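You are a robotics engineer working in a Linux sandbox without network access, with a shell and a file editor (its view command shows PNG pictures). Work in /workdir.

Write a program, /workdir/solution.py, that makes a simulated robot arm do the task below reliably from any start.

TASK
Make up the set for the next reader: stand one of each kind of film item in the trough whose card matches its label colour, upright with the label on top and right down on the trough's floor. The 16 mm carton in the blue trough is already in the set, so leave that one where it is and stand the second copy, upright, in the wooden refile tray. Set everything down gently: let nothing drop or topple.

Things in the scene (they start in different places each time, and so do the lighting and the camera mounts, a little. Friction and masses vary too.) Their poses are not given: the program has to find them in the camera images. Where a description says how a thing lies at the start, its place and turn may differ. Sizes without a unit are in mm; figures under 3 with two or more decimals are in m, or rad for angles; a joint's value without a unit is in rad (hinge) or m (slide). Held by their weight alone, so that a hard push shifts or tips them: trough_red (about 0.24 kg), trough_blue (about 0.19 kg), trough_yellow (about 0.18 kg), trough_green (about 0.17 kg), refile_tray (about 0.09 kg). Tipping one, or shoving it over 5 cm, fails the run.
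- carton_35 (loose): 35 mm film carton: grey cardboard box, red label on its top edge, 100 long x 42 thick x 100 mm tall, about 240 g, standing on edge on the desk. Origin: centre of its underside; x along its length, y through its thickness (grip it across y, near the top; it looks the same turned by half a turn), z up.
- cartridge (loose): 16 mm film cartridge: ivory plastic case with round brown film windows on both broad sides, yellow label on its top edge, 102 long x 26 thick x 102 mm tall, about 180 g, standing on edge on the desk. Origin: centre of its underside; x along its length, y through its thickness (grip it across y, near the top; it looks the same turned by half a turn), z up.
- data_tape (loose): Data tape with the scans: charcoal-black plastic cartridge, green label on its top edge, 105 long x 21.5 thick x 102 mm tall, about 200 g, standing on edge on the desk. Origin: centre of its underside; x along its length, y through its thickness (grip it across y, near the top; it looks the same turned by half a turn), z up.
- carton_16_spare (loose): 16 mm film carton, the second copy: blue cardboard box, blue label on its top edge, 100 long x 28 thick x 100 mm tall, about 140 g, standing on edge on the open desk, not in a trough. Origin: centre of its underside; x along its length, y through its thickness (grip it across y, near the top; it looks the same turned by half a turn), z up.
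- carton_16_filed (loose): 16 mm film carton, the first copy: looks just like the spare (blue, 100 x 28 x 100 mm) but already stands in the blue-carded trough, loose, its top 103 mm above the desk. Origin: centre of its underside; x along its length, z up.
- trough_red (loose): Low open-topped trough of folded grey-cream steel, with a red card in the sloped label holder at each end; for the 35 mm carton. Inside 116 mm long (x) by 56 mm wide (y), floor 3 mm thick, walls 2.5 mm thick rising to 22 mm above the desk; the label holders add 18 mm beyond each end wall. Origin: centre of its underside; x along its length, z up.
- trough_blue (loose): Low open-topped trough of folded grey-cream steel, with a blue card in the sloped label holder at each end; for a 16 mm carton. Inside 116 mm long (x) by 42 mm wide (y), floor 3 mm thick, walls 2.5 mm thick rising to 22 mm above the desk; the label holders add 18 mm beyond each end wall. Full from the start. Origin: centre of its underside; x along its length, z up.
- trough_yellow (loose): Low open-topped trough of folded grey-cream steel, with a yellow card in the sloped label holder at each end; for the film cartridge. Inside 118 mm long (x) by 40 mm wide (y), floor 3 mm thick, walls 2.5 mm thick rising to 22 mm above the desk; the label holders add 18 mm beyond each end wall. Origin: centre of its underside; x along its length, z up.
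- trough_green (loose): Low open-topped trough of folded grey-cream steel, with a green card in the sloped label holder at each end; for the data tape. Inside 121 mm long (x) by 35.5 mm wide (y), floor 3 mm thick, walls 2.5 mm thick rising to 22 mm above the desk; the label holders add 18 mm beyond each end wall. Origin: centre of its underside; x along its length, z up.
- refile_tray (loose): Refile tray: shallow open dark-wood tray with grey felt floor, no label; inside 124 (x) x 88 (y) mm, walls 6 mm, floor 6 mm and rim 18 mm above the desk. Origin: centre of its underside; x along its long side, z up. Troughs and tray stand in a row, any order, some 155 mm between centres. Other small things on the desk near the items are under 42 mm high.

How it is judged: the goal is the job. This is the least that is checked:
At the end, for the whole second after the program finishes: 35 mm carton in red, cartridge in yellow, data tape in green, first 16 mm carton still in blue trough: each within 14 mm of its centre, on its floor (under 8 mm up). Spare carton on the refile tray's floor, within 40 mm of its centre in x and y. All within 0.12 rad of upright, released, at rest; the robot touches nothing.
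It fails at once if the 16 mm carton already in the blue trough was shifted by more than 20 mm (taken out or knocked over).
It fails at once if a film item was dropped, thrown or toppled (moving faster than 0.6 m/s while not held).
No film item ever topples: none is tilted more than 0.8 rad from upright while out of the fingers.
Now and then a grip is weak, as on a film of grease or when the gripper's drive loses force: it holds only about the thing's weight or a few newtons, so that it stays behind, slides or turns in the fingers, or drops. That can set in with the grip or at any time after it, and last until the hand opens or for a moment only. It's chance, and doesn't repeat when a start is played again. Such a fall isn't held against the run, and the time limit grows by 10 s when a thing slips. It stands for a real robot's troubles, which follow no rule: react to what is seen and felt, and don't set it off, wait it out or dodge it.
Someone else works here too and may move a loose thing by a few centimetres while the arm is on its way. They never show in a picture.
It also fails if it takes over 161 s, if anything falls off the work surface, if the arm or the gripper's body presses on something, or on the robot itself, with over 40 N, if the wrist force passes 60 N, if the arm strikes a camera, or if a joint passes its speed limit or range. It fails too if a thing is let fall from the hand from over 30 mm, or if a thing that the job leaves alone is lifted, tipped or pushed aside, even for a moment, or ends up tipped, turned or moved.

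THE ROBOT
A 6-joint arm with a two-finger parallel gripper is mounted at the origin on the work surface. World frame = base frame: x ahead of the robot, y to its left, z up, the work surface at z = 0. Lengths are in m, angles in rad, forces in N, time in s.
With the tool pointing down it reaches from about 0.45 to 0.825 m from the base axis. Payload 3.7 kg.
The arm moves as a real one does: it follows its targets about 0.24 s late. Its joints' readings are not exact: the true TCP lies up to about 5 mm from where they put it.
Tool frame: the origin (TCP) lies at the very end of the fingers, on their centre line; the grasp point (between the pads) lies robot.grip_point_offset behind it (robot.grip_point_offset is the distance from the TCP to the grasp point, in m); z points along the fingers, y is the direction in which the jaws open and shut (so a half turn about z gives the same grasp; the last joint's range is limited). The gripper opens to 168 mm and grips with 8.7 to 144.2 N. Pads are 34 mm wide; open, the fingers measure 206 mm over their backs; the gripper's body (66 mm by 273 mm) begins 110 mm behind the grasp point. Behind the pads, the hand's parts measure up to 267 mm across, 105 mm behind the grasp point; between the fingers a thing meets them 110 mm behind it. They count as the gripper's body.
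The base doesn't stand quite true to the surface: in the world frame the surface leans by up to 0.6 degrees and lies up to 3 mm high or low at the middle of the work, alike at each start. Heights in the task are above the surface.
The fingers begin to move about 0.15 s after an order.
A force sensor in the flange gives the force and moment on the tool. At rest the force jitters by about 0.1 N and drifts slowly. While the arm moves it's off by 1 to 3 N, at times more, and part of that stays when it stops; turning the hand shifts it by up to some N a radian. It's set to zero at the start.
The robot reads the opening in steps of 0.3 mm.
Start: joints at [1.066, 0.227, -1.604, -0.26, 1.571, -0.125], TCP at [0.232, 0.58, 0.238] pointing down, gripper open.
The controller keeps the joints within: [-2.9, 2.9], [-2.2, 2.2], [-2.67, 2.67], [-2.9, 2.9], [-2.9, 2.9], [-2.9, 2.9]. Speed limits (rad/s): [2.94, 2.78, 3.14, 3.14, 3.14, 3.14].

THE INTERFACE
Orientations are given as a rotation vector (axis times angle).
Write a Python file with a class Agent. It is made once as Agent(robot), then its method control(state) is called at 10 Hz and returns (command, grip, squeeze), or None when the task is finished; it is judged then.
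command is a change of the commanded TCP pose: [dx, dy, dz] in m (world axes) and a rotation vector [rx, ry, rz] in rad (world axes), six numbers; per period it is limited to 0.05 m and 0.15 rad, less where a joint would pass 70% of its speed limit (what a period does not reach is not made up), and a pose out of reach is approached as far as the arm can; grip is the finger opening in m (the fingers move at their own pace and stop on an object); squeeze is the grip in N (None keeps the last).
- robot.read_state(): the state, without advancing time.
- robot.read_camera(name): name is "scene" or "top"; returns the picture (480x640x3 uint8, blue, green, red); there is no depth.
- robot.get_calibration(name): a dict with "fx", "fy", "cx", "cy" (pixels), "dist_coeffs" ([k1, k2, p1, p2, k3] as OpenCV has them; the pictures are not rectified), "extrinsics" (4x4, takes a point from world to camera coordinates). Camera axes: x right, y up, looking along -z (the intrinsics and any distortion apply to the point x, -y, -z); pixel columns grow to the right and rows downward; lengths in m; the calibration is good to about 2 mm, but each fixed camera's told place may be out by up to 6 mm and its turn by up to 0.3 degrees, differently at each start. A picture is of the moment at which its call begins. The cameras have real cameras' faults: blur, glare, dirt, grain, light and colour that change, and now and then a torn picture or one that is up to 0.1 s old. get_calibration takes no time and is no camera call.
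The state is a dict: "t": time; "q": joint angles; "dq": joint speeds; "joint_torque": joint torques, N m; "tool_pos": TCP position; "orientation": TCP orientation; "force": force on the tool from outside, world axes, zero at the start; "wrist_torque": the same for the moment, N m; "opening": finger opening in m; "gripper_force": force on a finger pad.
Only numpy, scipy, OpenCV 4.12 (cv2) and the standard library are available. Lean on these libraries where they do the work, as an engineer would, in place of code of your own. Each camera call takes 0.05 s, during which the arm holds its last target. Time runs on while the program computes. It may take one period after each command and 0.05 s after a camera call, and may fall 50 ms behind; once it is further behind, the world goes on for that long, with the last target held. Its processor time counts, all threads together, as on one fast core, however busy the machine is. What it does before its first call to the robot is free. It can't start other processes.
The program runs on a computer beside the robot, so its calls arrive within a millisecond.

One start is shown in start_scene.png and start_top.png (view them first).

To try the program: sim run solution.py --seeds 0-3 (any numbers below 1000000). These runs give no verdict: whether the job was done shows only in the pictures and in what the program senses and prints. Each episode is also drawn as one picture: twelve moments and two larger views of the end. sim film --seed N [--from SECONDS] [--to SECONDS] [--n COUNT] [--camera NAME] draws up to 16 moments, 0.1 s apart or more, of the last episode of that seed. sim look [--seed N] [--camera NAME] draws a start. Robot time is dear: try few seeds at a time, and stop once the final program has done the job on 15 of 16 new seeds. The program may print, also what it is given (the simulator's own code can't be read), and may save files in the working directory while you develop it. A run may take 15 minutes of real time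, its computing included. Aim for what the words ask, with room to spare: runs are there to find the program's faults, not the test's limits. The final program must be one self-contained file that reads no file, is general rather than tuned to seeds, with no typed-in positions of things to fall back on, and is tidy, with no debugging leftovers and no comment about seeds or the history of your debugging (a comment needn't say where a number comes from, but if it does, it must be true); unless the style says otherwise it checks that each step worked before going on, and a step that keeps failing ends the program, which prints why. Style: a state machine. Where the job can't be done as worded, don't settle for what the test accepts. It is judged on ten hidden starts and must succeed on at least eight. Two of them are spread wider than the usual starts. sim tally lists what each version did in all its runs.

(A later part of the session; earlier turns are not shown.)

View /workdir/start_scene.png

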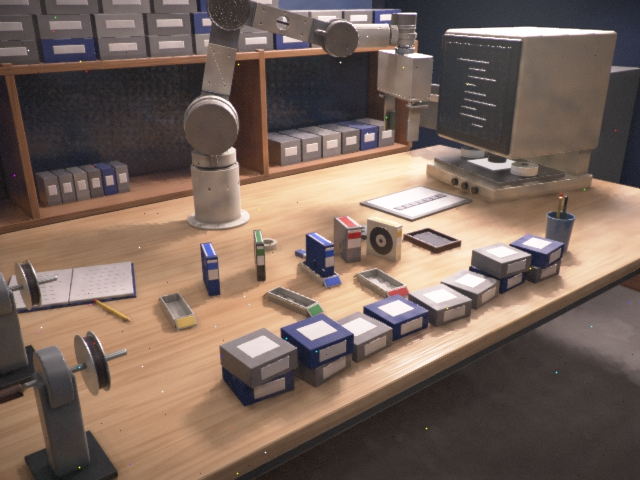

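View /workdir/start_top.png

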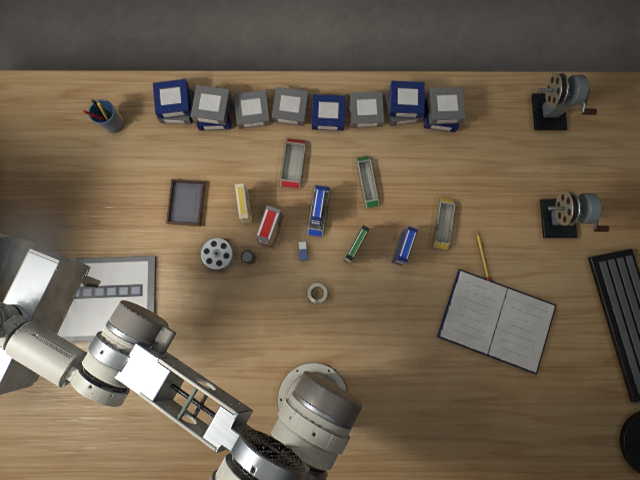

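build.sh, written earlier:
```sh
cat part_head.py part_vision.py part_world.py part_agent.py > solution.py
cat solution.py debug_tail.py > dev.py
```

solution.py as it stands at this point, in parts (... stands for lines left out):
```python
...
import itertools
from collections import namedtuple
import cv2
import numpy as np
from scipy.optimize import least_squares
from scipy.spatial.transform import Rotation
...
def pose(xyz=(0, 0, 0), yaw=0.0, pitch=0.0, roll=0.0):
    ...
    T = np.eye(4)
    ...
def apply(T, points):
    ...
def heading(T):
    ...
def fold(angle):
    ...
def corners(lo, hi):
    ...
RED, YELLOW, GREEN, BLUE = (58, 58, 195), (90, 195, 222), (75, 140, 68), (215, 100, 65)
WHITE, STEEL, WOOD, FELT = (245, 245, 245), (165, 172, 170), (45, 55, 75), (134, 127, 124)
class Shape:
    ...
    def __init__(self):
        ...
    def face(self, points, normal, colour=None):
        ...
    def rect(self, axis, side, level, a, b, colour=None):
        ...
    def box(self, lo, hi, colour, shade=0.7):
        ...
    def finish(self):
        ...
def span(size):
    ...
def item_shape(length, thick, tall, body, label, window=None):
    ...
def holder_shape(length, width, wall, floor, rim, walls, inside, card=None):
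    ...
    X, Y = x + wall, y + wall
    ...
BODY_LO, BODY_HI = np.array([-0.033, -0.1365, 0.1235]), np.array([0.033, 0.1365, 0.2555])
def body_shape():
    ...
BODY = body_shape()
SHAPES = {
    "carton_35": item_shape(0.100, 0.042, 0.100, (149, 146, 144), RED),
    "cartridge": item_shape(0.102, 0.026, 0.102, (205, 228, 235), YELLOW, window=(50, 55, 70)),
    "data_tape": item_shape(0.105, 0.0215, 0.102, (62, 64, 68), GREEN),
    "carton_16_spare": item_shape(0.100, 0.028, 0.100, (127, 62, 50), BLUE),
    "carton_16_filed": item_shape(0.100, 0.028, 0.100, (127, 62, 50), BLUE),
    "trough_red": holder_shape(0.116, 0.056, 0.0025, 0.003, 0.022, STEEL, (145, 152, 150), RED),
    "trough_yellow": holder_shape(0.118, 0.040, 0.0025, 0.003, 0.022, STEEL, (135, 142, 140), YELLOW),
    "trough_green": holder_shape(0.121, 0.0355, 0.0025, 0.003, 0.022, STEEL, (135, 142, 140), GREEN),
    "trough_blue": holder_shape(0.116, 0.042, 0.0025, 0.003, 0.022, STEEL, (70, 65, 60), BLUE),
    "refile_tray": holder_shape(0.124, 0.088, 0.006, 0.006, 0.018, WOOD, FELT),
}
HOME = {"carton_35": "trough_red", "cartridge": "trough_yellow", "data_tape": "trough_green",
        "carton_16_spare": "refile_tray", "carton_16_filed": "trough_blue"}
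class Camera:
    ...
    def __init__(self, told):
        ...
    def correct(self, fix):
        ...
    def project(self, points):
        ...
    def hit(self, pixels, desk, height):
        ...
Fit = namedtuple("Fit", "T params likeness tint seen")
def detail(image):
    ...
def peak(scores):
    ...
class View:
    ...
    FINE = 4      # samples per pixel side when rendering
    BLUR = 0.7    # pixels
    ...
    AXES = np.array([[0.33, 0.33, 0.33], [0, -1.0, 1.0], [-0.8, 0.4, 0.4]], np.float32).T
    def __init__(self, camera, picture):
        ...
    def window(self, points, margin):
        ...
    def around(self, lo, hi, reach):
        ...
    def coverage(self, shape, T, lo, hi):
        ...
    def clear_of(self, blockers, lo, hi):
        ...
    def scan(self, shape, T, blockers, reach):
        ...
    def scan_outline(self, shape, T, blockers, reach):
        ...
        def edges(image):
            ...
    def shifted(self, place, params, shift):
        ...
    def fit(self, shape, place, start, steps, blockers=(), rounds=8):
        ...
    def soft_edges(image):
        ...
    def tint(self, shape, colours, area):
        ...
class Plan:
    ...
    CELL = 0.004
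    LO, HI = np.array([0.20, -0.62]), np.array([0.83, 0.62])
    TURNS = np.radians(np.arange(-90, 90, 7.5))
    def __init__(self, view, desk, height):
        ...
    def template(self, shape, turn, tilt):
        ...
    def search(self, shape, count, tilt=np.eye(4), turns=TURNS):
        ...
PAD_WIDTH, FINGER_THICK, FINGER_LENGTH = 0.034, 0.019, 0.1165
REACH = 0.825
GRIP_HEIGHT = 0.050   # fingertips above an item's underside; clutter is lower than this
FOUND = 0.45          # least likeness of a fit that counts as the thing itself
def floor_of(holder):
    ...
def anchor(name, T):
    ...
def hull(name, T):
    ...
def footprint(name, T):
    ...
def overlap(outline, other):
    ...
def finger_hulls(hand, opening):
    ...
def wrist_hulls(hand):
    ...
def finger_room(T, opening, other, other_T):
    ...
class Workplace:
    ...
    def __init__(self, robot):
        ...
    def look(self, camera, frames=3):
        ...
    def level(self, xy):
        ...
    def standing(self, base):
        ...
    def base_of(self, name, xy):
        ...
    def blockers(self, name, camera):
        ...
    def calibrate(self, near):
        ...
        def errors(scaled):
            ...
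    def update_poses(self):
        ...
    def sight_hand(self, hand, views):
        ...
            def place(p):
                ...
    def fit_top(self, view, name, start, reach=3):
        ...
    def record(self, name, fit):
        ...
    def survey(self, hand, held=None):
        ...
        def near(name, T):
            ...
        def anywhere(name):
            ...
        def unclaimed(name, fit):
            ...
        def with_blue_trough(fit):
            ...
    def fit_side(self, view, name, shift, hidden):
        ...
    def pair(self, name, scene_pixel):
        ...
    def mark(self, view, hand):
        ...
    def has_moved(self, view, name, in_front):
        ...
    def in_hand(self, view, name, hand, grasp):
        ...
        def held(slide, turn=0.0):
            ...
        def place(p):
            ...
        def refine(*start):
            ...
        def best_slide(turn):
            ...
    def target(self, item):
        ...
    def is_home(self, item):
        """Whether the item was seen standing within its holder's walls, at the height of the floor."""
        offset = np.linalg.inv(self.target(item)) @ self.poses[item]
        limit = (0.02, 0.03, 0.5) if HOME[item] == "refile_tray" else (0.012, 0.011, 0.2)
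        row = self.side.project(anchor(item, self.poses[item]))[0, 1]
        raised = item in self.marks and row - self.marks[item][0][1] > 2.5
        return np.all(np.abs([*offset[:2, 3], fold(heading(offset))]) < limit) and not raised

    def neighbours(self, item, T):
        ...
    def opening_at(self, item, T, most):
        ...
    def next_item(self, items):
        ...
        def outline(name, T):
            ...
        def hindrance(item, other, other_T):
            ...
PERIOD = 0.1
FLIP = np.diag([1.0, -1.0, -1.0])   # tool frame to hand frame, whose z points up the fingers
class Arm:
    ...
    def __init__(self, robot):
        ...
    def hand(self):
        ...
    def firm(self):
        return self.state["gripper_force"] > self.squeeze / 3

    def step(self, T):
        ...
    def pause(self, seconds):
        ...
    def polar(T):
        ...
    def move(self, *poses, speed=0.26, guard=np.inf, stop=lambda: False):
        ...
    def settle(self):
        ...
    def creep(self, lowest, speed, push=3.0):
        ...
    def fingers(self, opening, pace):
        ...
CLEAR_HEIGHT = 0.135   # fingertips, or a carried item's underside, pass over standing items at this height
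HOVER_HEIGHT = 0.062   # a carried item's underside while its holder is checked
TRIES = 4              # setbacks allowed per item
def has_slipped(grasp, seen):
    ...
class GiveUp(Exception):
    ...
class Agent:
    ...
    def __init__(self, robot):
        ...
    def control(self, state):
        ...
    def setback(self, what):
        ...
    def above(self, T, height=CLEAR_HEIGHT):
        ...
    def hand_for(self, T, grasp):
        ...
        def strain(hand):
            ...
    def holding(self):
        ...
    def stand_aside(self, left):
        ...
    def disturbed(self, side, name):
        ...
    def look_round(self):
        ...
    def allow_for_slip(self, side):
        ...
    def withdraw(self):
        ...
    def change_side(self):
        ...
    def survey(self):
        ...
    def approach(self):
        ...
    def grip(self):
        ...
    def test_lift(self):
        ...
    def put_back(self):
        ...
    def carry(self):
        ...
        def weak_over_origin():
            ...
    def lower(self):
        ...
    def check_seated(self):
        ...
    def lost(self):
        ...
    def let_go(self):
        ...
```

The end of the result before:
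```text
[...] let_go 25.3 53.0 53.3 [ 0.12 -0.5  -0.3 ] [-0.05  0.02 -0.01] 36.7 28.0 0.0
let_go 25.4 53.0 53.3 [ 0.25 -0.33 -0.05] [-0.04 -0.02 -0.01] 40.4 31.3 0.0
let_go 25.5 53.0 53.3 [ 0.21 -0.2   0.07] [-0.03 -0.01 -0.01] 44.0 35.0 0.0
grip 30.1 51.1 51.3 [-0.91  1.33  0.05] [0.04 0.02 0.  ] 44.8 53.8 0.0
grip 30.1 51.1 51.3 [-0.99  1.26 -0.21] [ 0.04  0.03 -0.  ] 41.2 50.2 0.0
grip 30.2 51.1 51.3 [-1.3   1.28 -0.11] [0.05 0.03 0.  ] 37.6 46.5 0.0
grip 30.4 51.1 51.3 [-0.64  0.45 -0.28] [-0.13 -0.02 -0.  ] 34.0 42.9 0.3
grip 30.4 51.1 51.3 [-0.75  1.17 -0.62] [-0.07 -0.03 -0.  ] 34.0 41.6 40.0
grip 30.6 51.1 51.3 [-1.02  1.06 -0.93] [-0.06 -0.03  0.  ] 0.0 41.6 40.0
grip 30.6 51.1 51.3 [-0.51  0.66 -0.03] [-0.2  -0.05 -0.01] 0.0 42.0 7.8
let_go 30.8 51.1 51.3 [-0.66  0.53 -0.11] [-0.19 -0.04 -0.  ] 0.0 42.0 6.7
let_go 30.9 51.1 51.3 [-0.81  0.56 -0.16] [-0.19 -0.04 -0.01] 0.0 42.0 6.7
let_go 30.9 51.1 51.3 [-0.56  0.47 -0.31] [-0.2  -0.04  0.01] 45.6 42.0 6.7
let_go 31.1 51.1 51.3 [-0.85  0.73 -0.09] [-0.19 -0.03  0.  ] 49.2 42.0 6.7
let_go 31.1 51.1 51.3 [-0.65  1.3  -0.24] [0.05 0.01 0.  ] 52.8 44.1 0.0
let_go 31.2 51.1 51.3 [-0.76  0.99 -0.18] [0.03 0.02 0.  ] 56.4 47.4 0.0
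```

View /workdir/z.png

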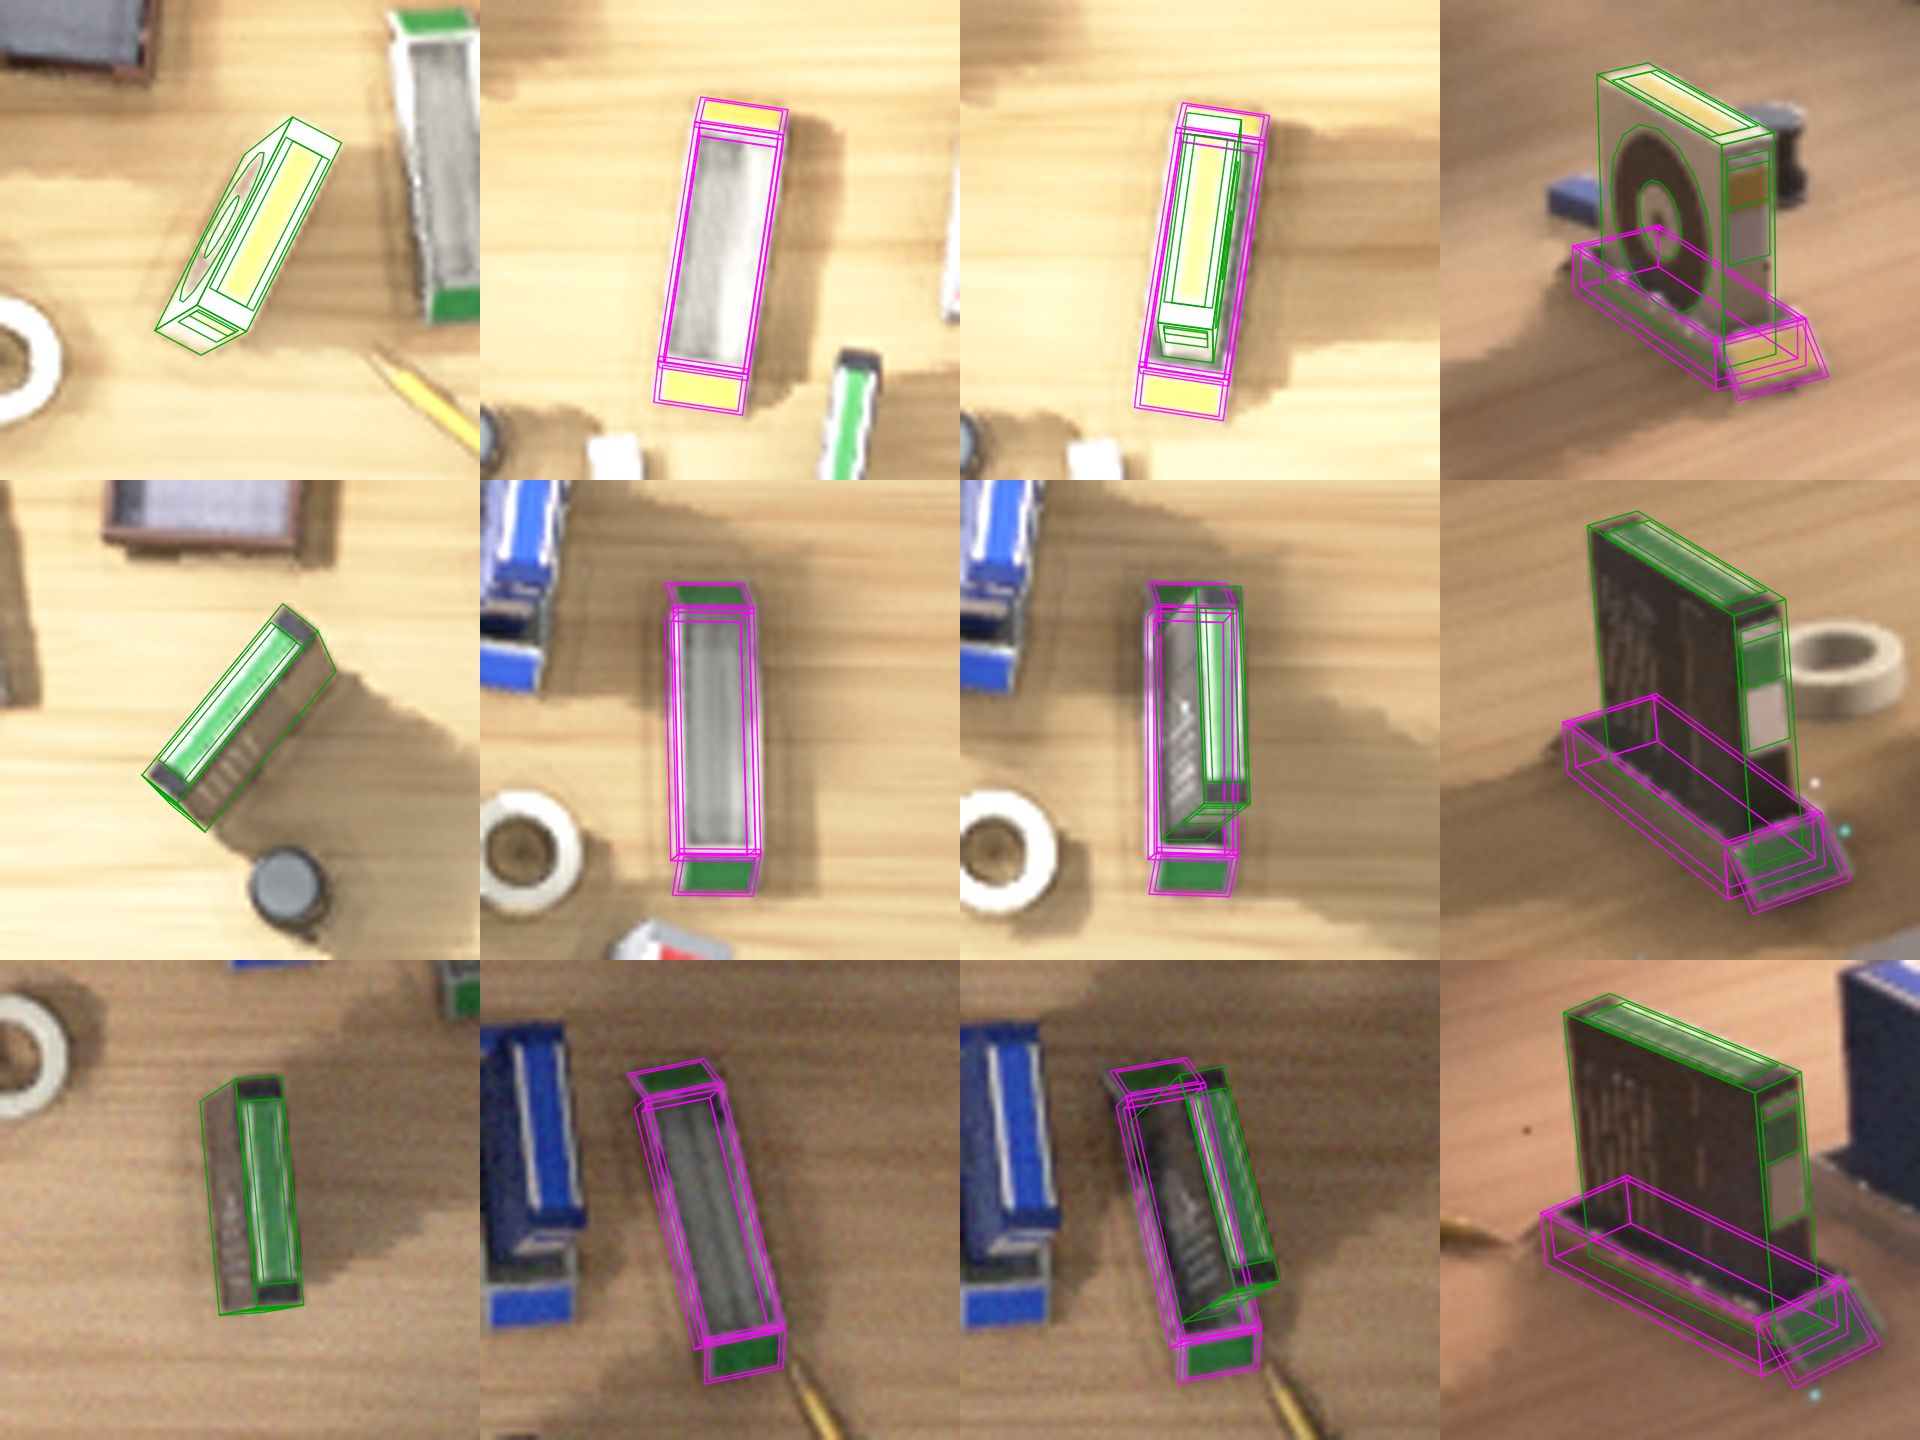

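```bash
cd /workdir; sed -i 's|> self.squeeze / 3|> 0.75 * self.squeeze|' part_agent.py; sed -i 's|(0.012, 0.011, 0.2)|(0.014, 0.012, 0.2)|' part_world.py; sh build.sh; cat solution.py | sed -n 1,345p; awk 'length>120{print FNR": "length}' solution.py; python3 -m pyflakes solution.py
```

```bash
cd /workdir; cat part_agent.py; sim tally
```

```text
"""Stand each film item in its trough, and the spare 16 mm carton in the refile tray.

Things are located by fitting rendered shapes to the top picture. Both cameras are calibrated
against the arm as it works, from sightings of the gripper's body. With the hand overhead only
the scene camera has a view; it watches for things that were moved and for slips in the fingers.

    survey -> approach -> grip -> test_lift -> carry -> lower -> check_seated -> let_go
       ^                                                                            |
       +--------------------------------- withdraw <--------------------------------+

A step that fails leads back to the survey, by way of put_back or lost if the grip was at fault.
An item that has fallen over is not stood up again: the program stops and says what it cannot see.
"""
import itertools
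from collections import namedtuple

import cv2
import numpy as np
from scipy.optimize import least_squares
from scipy.spatial.transform import Rotation

cv2.setNumThreads(1)


# --------------------------------------------------------------------------- geometry

def pose(xyz=(0, 0, 0), yaw=0.0, pitch=0.0, roll=0.0):
    """4x4 transform: roll about x, then pitch about y, then yaw about z, then a shift."""
    T = np.eye(4)
    T[:3, :3] = Rotation.from_euler("xyz", (roll, pitch, yaw)).as_matrix()
    T[:3, 3] = xyz
    return T


def apply(T, points):
    return np.asarray(points, float) @ T[:3, :3].T + T[:3, 3]


def heading(T):
    """Direction of a frame's x axis on the desk, taken from its y axis."""
    return np.arctan2(-T[0, 1], T[1, 1])


def fold(angle):
    """The angle modulo half a turn, within a quarter turn of zero."""
    return (angle + np.pi / 2) % np.pi - np.pi / 2


def corners(lo, hi):
    return np.array(list(itertools.product(*zip(lo, hi))))


# --------------------------------------------------------------------------- shapes

RED, YELLOW, GREEN, BLUE = (58, 58, 195), (90, 195, 222), (75, 140, 68), (215, 100, 65)
WHITE, STEEL, WOOD, FELT = (245, 245, 245), (165, 172, 170), (45, 55, 75), (134, 127, 124)


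class Shape:
    """Flat coloured faces, listed in the order in which they are painted."""

    def __init__(self):
        self.faces, self.normals, self.regions, self.colours = [], [], [], [(0, 0, 0)]
        self.labels, self.surrounds = [], []   # the regions that tell things apart by colour

    def face(self, points, normal, colour=None):
        """Add a face; without a colour it shares the region of the face before it."""
        if colour is not None:
            self.colours.append(colour)
        self.faces.append(np.array(points, float))
        self.normals.append(normal)
        self.regions.append(len(self.colours) - 1)

    def rect(self, axis, side, level, a, b, colour=None):
        """A rectangle square to an axis; a and b are its spans along the other two."""
        points = [(a[0], b[0]), (a[1], b[0]), (a[1], b[1]), (a[0], b[1])]
        self.face(np.insert(points, axis, level, axis=1), side * np.eye(3)[axis], colour)

    def box(self, lo, hi, colour, shade=0.7):
        for axis, side in itertools.product(range(3), (-1, 1)):
            a, b = [(lo[k], hi[k]) for k in range(3) if k != axis]
            self.rect(axis, side, (hi if side > 0 else lo)[axis], a, b,
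                      np.multiply(colour, 1 if axis == 2 else shade))

    def finish(self):
        self.points = np.vstack(self.faces)
        self.starts = np.cumsum([0] + [len(f) for f in self.faces])
        self.normals, self.colours = np.array(self.normals, float), np.array(self.colours, float)
        self.lo, self.hi = self.points.min(0), self.points.max(0)
        self.upright = np.zeros(len(self.colours), bool)
        self.upright[self.regions] = self.normals[:, 2] == 0
        return self


def span(size):
    return -size / 2, size / 2


def item_shape(length, thick, tall, body, label, window=None):
    s = Shape()
    s.box((-length / 2, -thick / 2, 0), (length / 2, thick / 2, tall), body)
    s.rect(2, 1, tall, span(0.8 * length), span(0.88 * thick), WHITE)
    s.rect(2, 1, tall, span(0.8 * length), span(0.6 * thick), label)
    s.surrounds, s.labels = [s.regions[-2]], [s.regions[-1]]
    for side in (-1, 1):
        s.rect(0, side, side * length / 2, span(0.8 * thick), (0.46 * tall, 0.93 * tall),
               np.multiply(WHITE, 0.7))
        s.rect(0, side, side * length / 2, span(0.8 * thick), (0.71 * tall, 0.88 * tall),
               np.multiply(label, 0.7))
        if window:
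            turn = np.linspace(0, 2 * np.pi, 16, endpoint=False)
            for radius, colour in ((0.41 * tall, window), (0.17 * tall, np.multiply(body, 0.7))):
                s.face([(radius * np.cos(a), side * thick / 2, tall / 2 + radius * np.sin(a))
                        for a in turn], (0, side, 0), colour)
    return s.finish()


def holder_shape(length, width, wall, floor, rim, walls, inside, card=None):
    s = Shape()
    x, y = length / 2, width / 2
    X, Y = x + wall, y + wall
    s.rect(2, 1, floor, (-x, x), (-y, y), inside)
    s.surrounds = [s.regions[-1]]
    for facing, ex, ey, base in ((-1, x, y, floor), (1, X, Y, 0)):
        for side in (-1, 1):
            s.rect(0, facing * side, side * ex, (-ey, ey), (base, rim), np.multiply(walls, 0.7))
            s.rect(1, facing * side, side * ey, (-ex, ex), (base, rim), np.multiply(walls, 0.7))
    for side in (-1, 1):
        s.rect(2, 1, rim, (-X, X), (side * y, side * Y), np.multiply(walls, 1.2) if side < 0 else None)
        s.rect(2, 1, rim, (side * x, side * X), (-Y, Y))
    for side in (-1, 1) if card else ():
        for margin, half, colour in ((0.0, Y, np.multiply(walls, 0.85)), (0.08, y, card)):
            s.face([(side * (X + 0.018 * f), h, rim - 0.020 * f) for f, h in
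                    ((margin, -half), (1 - margin, -half), (1 - margin, half), (margin, half))],
                   (side * 0.74, 0, 0.67), colour)
        s.labels.append(s.regions[-1])
    return s.finish()


BODY_LO, BODY_HI = np.array([-0.033, -0.1365, 0.1235]), np.array([0.033, 0.1365, 0.2555])


def body_shape():
    """The gripper's body in the hand frame (origin at the TCP, z up the fingers)."""
    s = Shape()
    cuts = np.linspace(BODY_LO[1], BODY_HI[1], 5)
    xs, zs = (BODY_LO[0], BODY_HI[0]), (BODY_LO[2], BODY_HI[2])
    for ys in zip(cuts, cuts[1:]):
        s.rect(2, 1, zs[1], xs, ys, STEEL)
        s.rect(2, 1, zs[1], np.multiply(xs, 0.9), np.clip(ys, cuts[0] + 0.004, cuts[-1] - 0.004), STEEL)
        for side in (-1, 1):
            s.rect(0, side, side * xs[1], ys, zs, STEEL)
    for side in (-1, 1):
        s.rect(1, side, side * cuts[-1], xs, zs, STEEL)
    return s.finish()


BODY = body_shape()
SHAPES = {
    "carton_35": item_shape(0.100, 0.042, 0.100, (149, 146, 144), RED),
    "cartridge": item_shape(0.102, 0.026, 0.102, (205, 228, 235), YELLOW, window=(50, 55, 70)),
    "data_tape": item_shape(0.105, 0.0215, 0.102, (62, 64, 68), GREEN),
    "carton_16_spare": item_shape(0.100, 0.028, 0.100, (127, 62, 50), BLUE),
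    "carton_16_filed": item_shape(0.100, 0.028, 0.100, (127, 62, 50), BLUE),
    "trough_red": holder_shape(0.116, 0.056, 0.0025, 0.003, 0.022, STEEL, (145, 152, 150), RED),
    "trough_yellow": holder_shape(0.118, 0.040, 0.0025, 0.003, 0.022, STEEL, (135, 142, 140), YELLOW),
    "trough_green": holder_shape(0.121, 0.0355, 0.0025, 0.003, 0.022, STEEL, (135, 142, 140), GREEN),
    "trough_blue": holder_shape(0.116, 0.042, 0.0025, 0.003, 0.022, STEEL, (70, 65, 60), BLUE),
    "refile_tray": holder_shape(0.124, 0.088, 0.006, 0.006, 0.018, WOOD, FELT),
}
HOME = {"carton_35": "trough_red", "cartridge": "trough_yellow", "data_tape": "trough_green",
        "carton_16_spare": "refile_tray", "carton_16_filed": "trough_blue"}


# --------------------------------------------------------------------------- cameras

class Camera:
    """The told calibration plus a correction (turn and shift) that is estimated as the arm works."""

    def __init__(self, told):
        self.focal = np.array([told["fx"], told["fy"]])
        self.middle = np.array([told["cx"], told["cy"]])
        self.K = np.array([[told["fx"], 0, told["cx"]], [0, told["fy"], told["cy"]], [0, 0, 1]])
        self.dist = np.asarray(told["dist_coeffs"], float)
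        self.told = np.linalg.inv(np.diag([1, -1, -1, 1]) @ np.asarray(told["extrinsics"]))
        self.correct(np.zeros(6))

    def correct(self, fix):
        self.R = cv2.Rodrigues(np.array(fix[:3]))[0] @ self.told[:3, :3]
        self.centre = self.told[:3, 3] + fix[3:]

    def project(self, points):
        local = (np.reshape(points, (-1, 3)) - self.centre) @ self.R
        return cv2.projectPoints(local, np.zeros(3), np.zeros(3), self.K, self.dist)[0][:, 0]

    def hit(self, pixels, desk, height):
        """Where pixels' rays pass at a height above the desk z = desk . (1, x, y)."""
        flat = cv2.undistortPoints(np.reshape(pixels, (-1, 1, 2)).astype(float), self.K, self.dist)[:, 0]
        rays = np.c_[flat, np.ones(len(flat))] @ self.R.T
        normal = np.array([-desk[1], -desk[2], 1])
        return self.centre + rays * ((desk[0] + height - normal @ self.centre) / (rays @ normal))[:, None]


Fit = namedtuple("Fit", "T params likeness tint seen")


def detail(image):
    """The image without its slow changes, and with strong contrast toned down."""
    image = image - cv2.GaussianBlur(image, (0, 0), 2.0)
    return (image / np.sqrt(np.linalg.norm(image, axis=2, keepdims=True) + 10)).astype(np.float32)


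def peak(scores):
    """The shift at which a scan is highest."""
    return np.array(cv2.minMaxLoc(scores)[3]) - len(scores) // 2


class View:
    """One picture, against which shapes are fitted by rendering and comparing."""

    FINE = 4      # samples per pixel side when rendering
    BLUR = 0.7    # pixels
    # Colour axes used in comparisons: brightness, and two colour differences that count more.
    AXES = np.array([[0.33, 0.33, 0.33], [0, -1.0, 1.0], [-0.8, 0.4, 0.4]], np.float32).T

    def __init__(self, camera, picture):
        self.camera = camera
        self.picture = picture.astype(np.float32) @ self.AXES
        bare = np.round(camera.project(np.mgrid[0.3:0.8:12j, -0.4:0.4:12j, 0:1].reshape(3, -1).T)).astype(int)
        u, v = np.clip(bare, 0, np.subtract(picture.shape[1::-1], 1)).T
        self.ground = np.median(self.picture[v, u], 0)   # the desk's colour

    def window(self, points, margin):
        uv = self.camera.project(points)
        size = self.picture.shape[1::-1]
        lo = np.clip(np.floor(uv.min(0)) - margin, 0, np.subtract(size, 2)).astype(int)
        return lo, np.clip(np.ceil(uv.max(0)) + margin, lo + 2, size).astype(int)

    def around(self, lo, hi, reach):
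        return cv2.getRectSubPix(self.picture, (hi - lo + 2 * reach).tolist(), ((lo + hi - 1) / 2).tolist())

    def coverage(self, shape, T, lo, hi):
        """Share of each pixel of the window covered by each region; region 0 is the background."""
        (w, h), n, count = hi - lo, self.FINE, len(shape.colours)
        points = apply(T, shape.points)
        uv = np.round(((self.camera.project(points) - lo + 0.5) * n - 0.5) * 16).astype(np.int32)
        towards = self.camera.centre - points[shape.starts[:-1]]
        ids = np.zeros((h * n, w * n), np.uint8)
        for k in np.flatnonzero(np.sum(shape.normals @ T[:3, :3].T * towards, 1) > 0):
            cv2.fillConvexPoly(ids, uv[shape.starts[k]:shape.starts[k + 1]], shape.regions[k], shift=4)
        cell = (np.arange(h * n) // n * w)[:, None] + np.arange(w * n) // n
        share = np.bincount((cell * count + ids).ravel(), minlength=h * w * count).astype(np.float32)
        return cv2.GaussianBlur(share.reshape(h, w, count) / n ** 2, (5, 5), self.BLUR).reshape(-1, count)

    def clear_of(self, blockers, lo, hi):
        """1 where the window is not hidden by any of the convex point sets, else 0."""
        mask = np.ones((hi - lo)[::-1], np.uint8)
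        for points in blockers:
            outline = cv2.convexHull(np.round(self.camera.project(points) - lo).astype(np.int32))
            cv2.fillConvexPoly(mask, outline, 0)
        return cv2.erode(mask, np.ones((3, 3), np.uint8)).astype(np.float32)

    def scan(self, shape, T, blockers, reach):
        """Correlation of the shape's nominal look with the picture, for shifts up to reach pixels."""
        lo, hi = self.window(apply(T, shape.points), 5)
        cover = self.coverage(shape, T, lo, hi)
        around = self.around(lo, hi, reach)
        clear = self.clear_of(blockers, lo, hi)
        mask = clear * (cover[:, 0] < 0.97).reshape(clear.shape)
        if mask.sum() < 30:
            return np.zeros((2 * reach + 1,) * 2, np.float32)
        colours = shape.colours @ self.AXES * self.ground[0] / 150
        colours[0] = self.ground
        kernel, around = detail((cover @ colours).reshape(*mask.shape, 3)) * mask[..., None], detail(around)
        spread = cv2.matchTemplate(np.sum(around ** 2, 2), mask, cv2.TM_CCORR) + 2 * mask.sum()
        return cv2.matchTemplate(around, kernel, cv2.TM_CCORR) / np.sqrt(spread * (np.sum(kernel ** 2) + 1))

    def scan_outline(self, shape, T, blockers, reach):
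        """Like scan, but from the directions of edges along the outline, whatever the colours."""
        def edges(image):
            gx, gy = (np.atleast_3d(cv2.Sobel(image, -1, *order, scale=1 / 8)) for order in ((1, 0), (0, 1)))
            return np.dstack([np.sum(v, 2) for v in (gx * gx - gy * gy, 2 * gx * gy)])

        lo, hi = self.window(apply(T, shape.points), 3)
        clear = self.clear_of(blockers, lo, hi)
        outline = edges(self.coverage(shape, T, lo, hi)[:, 0].reshape(clear.shape).copy()) * clear[..., None]
        found = edges(self.around(lo, hi, reach))
        found /= np.linalg.norm(found, axis=2, keepdims=True) + 60
        return cv2.matchTemplate(found, outline, cv2.TM_CCORR) / (np.linalg.norm(outline, axis=2).sum() + 1e-6)

    def shifted(self, place, params, shift):
        """params with the first two changed so that the shape moves by shift pixels."""
        params, nudges = np.array(params, float), 0.001 * np.eye(len(params))[:2]
        here, *near = self.camera.project([place(p)[:3, 3] for p in (params, *(params + nudges))])
        return params + np.linalg.solve(np.transpose(near - here), shift) @ nudges

    def fit(self, shape, place, start, steps, blockers=(), rounds=8):
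        """Adjust the parameters of the pose place(params), from start, until the shape matches.

        Each region's colour is free and the background is filled in from around the shape, so
        the light does not matter. steps gives each parameter's change for about half a pixel.
        """
        params, steps = np.array(start, float), np.array(steps, float)
        lo, hi = self.window(apply(place(params), shape.points), 7)
        patch = self.picture[lo[1]:hi[1], lo[0]:hi[0]]
        pixels, clear = patch.reshape(-1, 3), self.clear_of(blockers, lo, hi)
        trust, settled = 1.0, False
        for done in range(rounds + 1):
            cover = self.coverage(shape, place(params), lo, hi)
            outside = (cover[:, 0] > 0.97).reshape(clear.shape).astype(np.float32)
            source = outside * (clear + 0.01)
            behind = sum(k * cv2.GaussianBlur(np.dstack([patch * source[..., None], source]), (0, 0), s)
                         for s, k in ((1.5, 1), (5, 0.002))).reshape(-1, 4)
            behind = behind[:, :3] / (behind[:, 3:] + 1e-9)
            used = (clear * cv2.dilate(1 - outside, np.ones((3, 3), np.uint8))).ravel()
            weight = used * trust
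            share, own = cover[:, 1:], pixels - cover[:, :1] * behind
            solver = np.linalg.solve((share.T * weight) @ share + 0.05 * np.eye(share.shape[1]), share.T * weight)
            mean = weight @ pixels / (weight.sum() + 1e-9)
            colours = mean + solver @ (own - share.sum(1, keepdims=True) * mean)
            error = own - share @ colours
            if settled or done == rounds or used.sum() < 30:
                break
            size = np.linalg.norm(error, axis=1)
            trust = 1 / (1 + (size / (3 * np.median(size[used > 0]) + 3)) ** 2)
            slopes = []
            for step in np.diag(steps):
                change = (self.coverage(shape, place(params + step), lo, hi)
                          - self.coverage(shape, place(params - step), lo, hi)) / 2
                slope = change[:, 1:] @ colours + change[:, :1] * behind
                slopes.append((slope - share @ (solver @ slope)).ravel())
            slopes = np.array(slopes)
            weighted = slopes * np.repeat(used * trust, 3)
            move = np.linalg.solve(weighted @ slopes.T + 50 * np.eye(len(steps)), weighted @ error.ravel())
            params += steps * np.clip(1.3 * move, -3, 3)
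            settled = np.abs(move).max() < 0.08
        inside = used * (1 - cover[:, 0])
        seen = inside.sum() / ((1 - cover[:, 0]).sum() + 1e-9)
        if inside.sum() < 20:
            return Fit(place(params), params, 0.0, 0.0, seen)
        nominal = shape.colours[1:] @ self.AXES
        nominal *= (inside @ share @ colours[:, 0]) / (inside @ share @ nominal[:, 0])
        shaded = shape.upright[1:]   # how light a wall is depends much on the lamps
        nominal[shaded] = (nominal[shaded] + colours[shaded]) / 2
        expected = (share @ nominal + cover[:, :1] * behind).reshape(patch.shape)
379: 136
```

```text


# --------------------------------------------------------------------------- the arm

PERIOD = 0.1
FLIP = np.diag([1.0, -1.0, -1.0])   # tool frame to hand frame, whose z points up the fingers


class Arm:
    """Motion and gripping. Each action is a generator that yields one command per period."""

    def __init__(self, robot):
        self.robot = robot
        self.state = robot.read_state()
        self.target = self.hand
        self.grip, self.squeeze = self.state["opening"], 40.0

    @property
    def hand(self):
        T = pose(self.state["tool_pos"])
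        T[:3, :3] = Rotation.from_rotvec(self.state["orientation"]).as_matrix() @ FLIP
        return T

    @property
    def firm(self):
        return self.state["gripper_force"] > 0.75 * self.squeeze

    def step(self, T):
        """The command that takes the target toward T, kept within one period's limits."""
        shift = T[:3, 3] - self.target[:3, 3]
        turn = Rotation.from_matrix(T[:3, :3] @ self.target[:3, :3].T).as_rotvec()
        share = 1 / max(1, np.linalg.norm(shift) / 0.049, np.linalg.norm(turn) / 0.145)
        reached = pose(self.target[:3, 3] + share * shift)
        reached[:3, :3] = Rotation.from_rotvec(share * turn).as_matrix() @ self.target[:3, :3]
        self.target = reached
        return share * np.r_[shift, turn]

    def pause(self, seconds):
        for _ in range(round(seconds / PERIOD)):
            yield np.zeros(6)

    @staticmethod
    def polar(T):
        """Radius, bearing, height, yaw from the bearing, pitch and roll: paths in these go round the base."""
        x, y, z = T[:3, 3]
        roll, pitch, yaw = Rotation.from_matrix(T[:3, :3]).as_euler("xyz")
        bearing = np.arctan2(y, x)
        return np.array([np.hypot(x, y), bearing, z, (yaw - bearing + np.pi) % (2 * np.pi) - np.pi, pitch, roll])

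    def move(self, *poses, speed=0.26, guard=np.inf, stop=lambda: False):
        """Go smoothly through the poses at a mean speed.

        Returns False if ended early, by stop() or by a push of guard newtons from below.
        """
        nodes = [self.polar(T) for T in (self.target, *poses)]
        legs, end = [], 0.0
        for a, b in zip(nodes, nodes[1:]):
            way = np.linalg.norm((b - a)[:3] * (1, (a[0] + b[0]) / 2, 1))
            turn = max(abs(b[3] - a[3]), abs(b[3] + b[1] - a[3] - a[1]), *np.abs(b - a)[4:])
            duration = max(0.3, way / speed, 1.15 * np.sqrt(way / speed), turn / 0.7)
            begin = max(0.0, end - 0.2 * min(duration, legs[-1][1])) if legs else 0.0
            legs.append((begin, duration, b - a))
            end = begin + duration
        rest = self.state["force"][2]
        for t in np.arange(PERIOD, end + PERIOD, PERIOD):
            if stop():
                return False
            if self.state["force"][2] - rest > guard:
                yield self.step(pose((0, 0, 0.01)) @ self.hand)
                return False
            now = nodes[0].copy()
            for begin, duration, change in legs:
                s = np.clip((t - begin) / duration, 0, 1)
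                now += change * s ** 3 * (10 - 15 * s + 6 * s * s)
            r, bearing, z, yaw, pitch, roll = now
            yield self.step(pose((r * np.cos(bearing), r * np.sin(bearing), z), yaw + bearing, pitch, roll))
        return True

    def settle(self):
        """Wait for the arm to catch up. Returns whether it reached its target."""
        for _ in range(12):
            yield np.zeros(6)
            if np.linalg.norm((self.hand - self.target)[:3, 3]) < 0.001 and np.abs(self.state["dq"]).max() < 0.01:
                return True
        miss = np.linalg.norm((self.hand - self.target)[:3, 3])
        if miss > 0.003:
            self.target = self.hand
        return miss <= 0.003

    def creep(self, lowest, speed, push=3.0):
        """Go straight down at speed(height) until something pushes back. Returns that height, or None."""
        forces, waited = [self.state["force"][2]] * 3, 0
        while waited < 4:
            if self.state["force"][2] - np.median(forces[-10:-2]) > push:
                contact = self.hand[2, 3]
                yield self.step(pose((0, 0, contact - self.target[2, 3])) @ self.target)
                return contact
            forces.append(self.state["force"][2])
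            drop = np.clip(self.target[2, 3] - lowest, 0, speed(self.target[2, 3]) * PERIOD)
            waited += drop < 1e-6
            yield self.step(pose((0, 0, -drop)) @ self.target)
        return None

    def fingers(self, opening, pace):
        """Change the opening at a pace in m/s; closing ends early on an object."""
        for self.grip in np.linspace(self.grip, opening, 2 + int(abs(opening - self.grip) / pace / PERIOD))[1:]:
            yield np.zeros(6)
        for _ in range(10):
            yield np.zeros(6)
            gap = self.state["opening"] - opening
            if abs(gap) < 0.001 or (gap > 0 and self.firm):
                return


# --------------------------------------------------------------------------- the job

CLEAR_HEIGHT = 0.135   # fingertips, or a carried item's underside, pass over standing items at this height
HOVER_HEIGHT = 0.062   # a carried item's underside while its holder is checked
TRIES = 4              # setbacks allowed per item


def has_slipped(grasp, seen):
    """Whether an item seen in the hand differs from its expected pose by more than the camera's error."""
    return seen is not None and (abs(seen[2, 3] - grasp[2, 3]) > 0.0045 or abs(seen[0, 2] - grasp[0, 2]) > 0.07)


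class GiveUp(Exception):
    pass


class Agent:
    """A state machine: each state is a generator method that returns the next state."""

    def __init__(self, robot):
        self.robot = robot
        self.arm, self.world = Arm(robot), Workplace(robot)
        self.item = None     # the item being dealt with
        self.grasp = None    # its pose in the hand frame while it is held
        self.origin = None   # the hand's pose when it gripped the item
        self.touching = False   # whether lowering it ended in a felt contact
        self.set_down = False   # whether it has been released in its holder
        self.setbacks = dict.fromkeys([None, *HOME], 0)
        self.running = self.survey()

    def control(self, state):
        self.arm.state = state
        while self.running is not None:
            try:
                return next(self.running), self.arm.grip, self.arm.squeeze
            except StopIteration as end:
                self.running = end.value and end.value()
            except GiveUp as reason:
                print(f"Stopped at {state['t']:.0f} s: {reason}")
                self.running = None
        return None

    def setback(self, what):
        print(f"{self.arm.state['t']:.0f} s: {what}")
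        self.setbacks[self.item] += 1
        if self.setbacks[self.item] > TRIES:
            raise GiveUp(f"too many setbacks; the last: {what}")

    def above(self, T, height=CLEAR_HEIGHT):
        """The hand pose T moved up until the fingertips and any held item are at a height over the desk."""
        low = T[2, 3] if self.grasp is None else hull(self.item, T @ self.grasp)[:, 2].min()
        return pose((0, 0, self.world.level(T[:2, 3]) + height - low)) @ T

    def hand_for(self, T, grasp):
        """The hand pose that puts an item at T, of the two half-turns the one easier on the wrist."""
        def strain(hand):
            turn = Arm.polar(hand)[3]
            return abs(turn) + abs(turn - Arm.polar(self.arm.target)[3])

        return min((T @ pose(yaw=turn) @ np.linalg.inv(grasp) for turn in (0, np.pi)), key=strain)

    def holding(self):
        return abs(self.arm.state["opening"] - 2 * SHAPES[self.item].hi[1]) < 0.003

    def stand_aside(self, left):
        bearing = 1.17 if left else -1.27
        aside = pose((0.56 * np.cos(bearing), 0.56 * np.sin(bearing), 0), bearing)
        yield from self.arm.move(self.above(self.arm.target), self.above(aside, 0.16))
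        yield from self.arm.settle()

    def disturbed(self, side, name):
        """Whether the thing under the hand, or an item near the fingers, has been moved since the survey."""
        world, hand = self.world, self.arm.hand
        in_front = finger_hulls(hand, self.arm.state["opening"])
        if self.grasp is not None:
            in_front.append(hull(self.item, hand @ self.grasp))
        for other in (name, *world.neighbours(self.item, world.poses[name])):
            if world.has_moved(side, other, in_front):
                self.setback(f"{other} has been moved")
                return True
        return False

    def look_round(self):
        """With the hand at rest over a thing: calibrate there, and return the scene view."""
        top, side = self.world.look(self.world.top), self.world.look(self.world.side)
        self.world.sight_hand(self.arm.hand, (top, side))
        return side

    def allow_for_slip(self, side):
        """Update the grasp if the scene view shows that the item slid or turned; returns whether it did."""
        seen = self.world.in_hand(side, self.item, self.arm.hand, self.grasp)
        if not has_slipped(self.grasp, seen):
            return False
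        print(f"{self.arm.state['t']:.0f} s: {self.item} sits differently in the fingers")
        self.grasp = seen
        return True

    # ---- states

    def withdraw(self):
        """Rise and swing to the nearer side, out of the cameras' way."""
        yield from self.stand_aside(left=self.arm.target[1, 3] > 0)
        return self.survey

    def change_side(self):
        """Swing to the other side, in case the arm hides something."""
        yield from self.stand_aside(left=self.arm.target[1, 3] < 0)
        return self.survey

    def survey(self):
        """Locate everything and choose what to do next; the job ends when all is seen in place."""
        yield from self.arm.pause(PERIOD)
        missing = self.world.survey(self.arm.hand, None if self.grasp is None else self.item)
        if missing:
            self.setback("cannot see standing upright: " + ", ".join(missing))
            return self.change_side
        if self.grasp is not None:
            return self.carry
        filed, trough = (self.world.poses[name][:2, 3] for name in ("carton_16_filed", "trough_blue"))
        if np.linalg.norm(filed - trough) > 0.025:
            self.setback("cannot tell which 16 mm carton stands in the blue trough")
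            return self.change_side
        if self.set_down and not self.world.is_home(self.item):
            self.setback(f"{self.item} is not in its place after being set down")
        self.set_down = False
        todo = [item for item in HOME if item != "carton_16_filed" and not self.world.is_home(item)]
        if not todo:
            print(f"{self.arm.state['t']:.0f} s: every item is seen in its place")
            return None
        self.item = self.world.next_item(todo)
        return self.approach

    def approach(self):
        """Hover over the item and check that it is still there."""
        world, arm = self.world, self.arm
        arm.grip = world.opening_at(self.item, world.poses[self.item], 0.014)
        yield from arm.move(self.above(self.hand_for(world.poses[self.item], np.eye(4))))
        yield from arm.settle()
        return self.withdraw if self.disturbed(self.look_round(), self.item) else self.grip

    def grip(self):
        """Lower the fingers around the item and close them."""
        world, arm = self.world, self.arm
        T, shape = world.poses[self.item], SHAPES[self.item]
        hand = self.hand_for(T, pose((0, 0, -GRIP_HEIGHT)))
        top = T[2, 3] + shape.hi[2]
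        yield from arm.move(pose((0, 0, top + 0.008 - hand[2, 3])) @ hand)
        contact = yield from arm.creep(top - 0.014, lambda z: 0.025, push=5)
        if contact is not None or not (yield from arm.move(hand, speed=0.2, guard=8)):
            self.setback(f"the fingers met something on the way down to {self.item}")
            return self.withdraw
        if not (yield from arm.settle()):
            self.setback(f"cannot reach {self.item}")
            return self.withdraw
        yield from arm.fingers(2 * shape.hi[1] - 0.008, 0.04)
        arm.grip = 0.0
        yield from arm.pause(0.2)
        if not (self.holding() and arm.firm):
            self.setback(f"no firm grip on {self.item}")
            return self.let_go
        self.grasp, self.origin = pose((0, 0, -GRIP_HEIGHT)), arm.target
        self.allow_for_slip(world.look(world.side))
        return self.test_lift

    def test_lift(self):
        """Lift a little, and see that the item came along before taking it higher."""
        world, arm = self.world, self.arm
        yield from arm.move(pose((0, 0, 0.014)) @ self.origin, speed=0.1)
        yield from arm.pause(0.4)
        seen = world.in_hand(world.look(world.side), self.item, arm.hand, self.grasp)
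        yield from arm.pause(PERIOD)
        if self.holding() and arm.firm and not has_slipped(self.grasp, seen):
            return self.carry
        return self.put_back

    def put_back(self):
        """Stand a poorly held item back where it was, to be gripped afresh."""
        arm = self.arm
        self.setback(f"the grip on {self.item} was weak on lifting")
        if arm.target[2, 3] > self.origin[2, 3] + 0.02:
            yield from arm.move(pose((0, 0, 0.062)) @ self.origin, speed=0.15)
            if not self.holding():
                return self.lost
            yield from arm.move(pose((0, 0, 0.014)) @ self.origin, speed=0.04, guard=4)
        yield from arm.creep(self.origin[2, 3], lambda z: 0.012)
        return self.let_go

    def carry(self):
        """Take the item over its holder; check that it is still held and the holder still there."""
        world, arm = self.world, self.arm
        holder = HOME[self.item]
        goal = self.hand_for(world.target(self.item), self.grasp)

        def weak_over_origin():
            return not arm.firm and np.linalg.norm((arm.target - self.origin)[:2, 3]) < 0.003

        if not (yield from arm.move(self.above(arm.target), self.above(goal), stop=weak_over_origin)):
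            return self.put_back
        if not self.holding():
            return self.lost
        clear = yield from arm.move(self.above(goal, HOVER_HEIGHT), speed=0.15, guard=8)
        if not (clear and (yield from arm.settle())):
            self.setback(f"cannot bring {self.item} over {holder}")
            return self.withdraw
        if not self.holding():
            return self.lost
        side = self.look_round()
        self.allow_for_slip(side)
        return self.withdraw if self.disturbed(side, holder) else self.lower

    def lower(self):
        """Feel the way down until the item comes to rest."""
        world, arm = self.world, self.arm
        holder = HOME[self.item]
        goal = self.hand_for(world.target(self.item), self.grasp)
        floor, rim = goal[2, 3], SHAPES[holder].hi[2] - floor_of(holder)
        over_rim = pose((0, 0, rim + 0.008)) @ goal
        if not (yield from arm.move(self.above(goal, HOVER_HEIGHT), over_rim, speed=0.06, guard=8)):
            self.setback(f"{self.item} met something above {holder}")
            return self.withdraw
        yield from arm.pause(0.2)
        contact = yield from arm.creep(floor - 0.010, lambda z: 0.014 if z > floor + 0.003 else 0.006)
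        self.touching = contact is not None
        return self.check_seated

    def check_seated(self):
        """Let go only of an item that stands on the floor: it may be on the rim, or have slipped."""
        world, arm = self.world, self.arm
        holder = HOME[self.item]
        yield from arm.pause(0.1)
        if not self.holding():
            return self.lost
        slipped = self.allow_for_slip(world.look(world.side))
        T = arm.hand @ self.grasp
        upright = abs(T[2, 0]) < 0.1
        gap = T[2, 3] - world.target(self.item)[2, 3]
        # In a weak grip the item slides up the fingers without a push that can be felt.
        if upright and (gap < 0.008 if self.touching else slipped and gap < 0.004):
            self.set_down = True
            return self.let_go
        self.setback(f"{self.item} did not come down flat on the floor of {holder}")
        return self.withdraw if upright else self.carry

    def lost(self):
        """The fingers have closed on nothing: go and look for the item."""
        self.setback(f"{self.item} fell from the hand")
        self.grasp = None
        yield from self.arm.pause(0.2)
        return self.withdraw

    def let_go(self):
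        """Open the fingers just clear of the item."""
        world, arm = self.world, self.arm
        yield from arm.pause(0.2)
        if self.grasp is not None:
            T = arm.hand @ self.grasp
            world.poses[self.item] = world.standing(world.base_of(self.item, T[:2, 3]))((*T[:2, 3], heading(T)))
        arm.grip = arm.state["opening"]
        yield from arm.fingers(world.opening_at(self.item, arm.hand, 0.009), 0.04)
        self.grasp = None
        return self.withdraw
version 1, probe.py: 1 runs, on seeds 0; peak wrist force 0 N, highest fall 0 mm, largest shift of a thing to be left alone 0 mm
version 2, explore.py: 1 runs, on seeds 0; peak wrist force 14 N, highest fall 0 mm, largest shift of a thing to be left alone 0 mm
version 3, dev.py: 2 runs, on seeds 0-1; peak wrist force 11 N, highest fall 0 mm, largest shift of a thing to be left alone 0 mm
version 4, dev.py: 8 runs, on seeds 2-9; peak wrist force 13 N, highest fall 0 mm, largest shift of a thing to be left alone 0 mm
version 5, inj.py: 1 runs, on seeds 11; peak wrist force 4 N, highest fall 0 mm, largest shift of a thing to be left alone 0 mm
version 6, dev.py: 1 runs, on seeds 54; peak wrist force 13 N, highest fall 0 mm, largest shift of a thing to be left alone 0 mm
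version 7, inj.py: 1 runs, on seeds 11; peak wrist force 17 N, highest fall 0 mm, largest shift of a thing to be left alone 0 mm
version 8, dev.py: 4 runs, on seeds 18,39,47,54; peak wrist force 14 N, highest fall 0 mm, largest shift of a thing to be left alone 0 mm
The program as it stands hasn't run.
```

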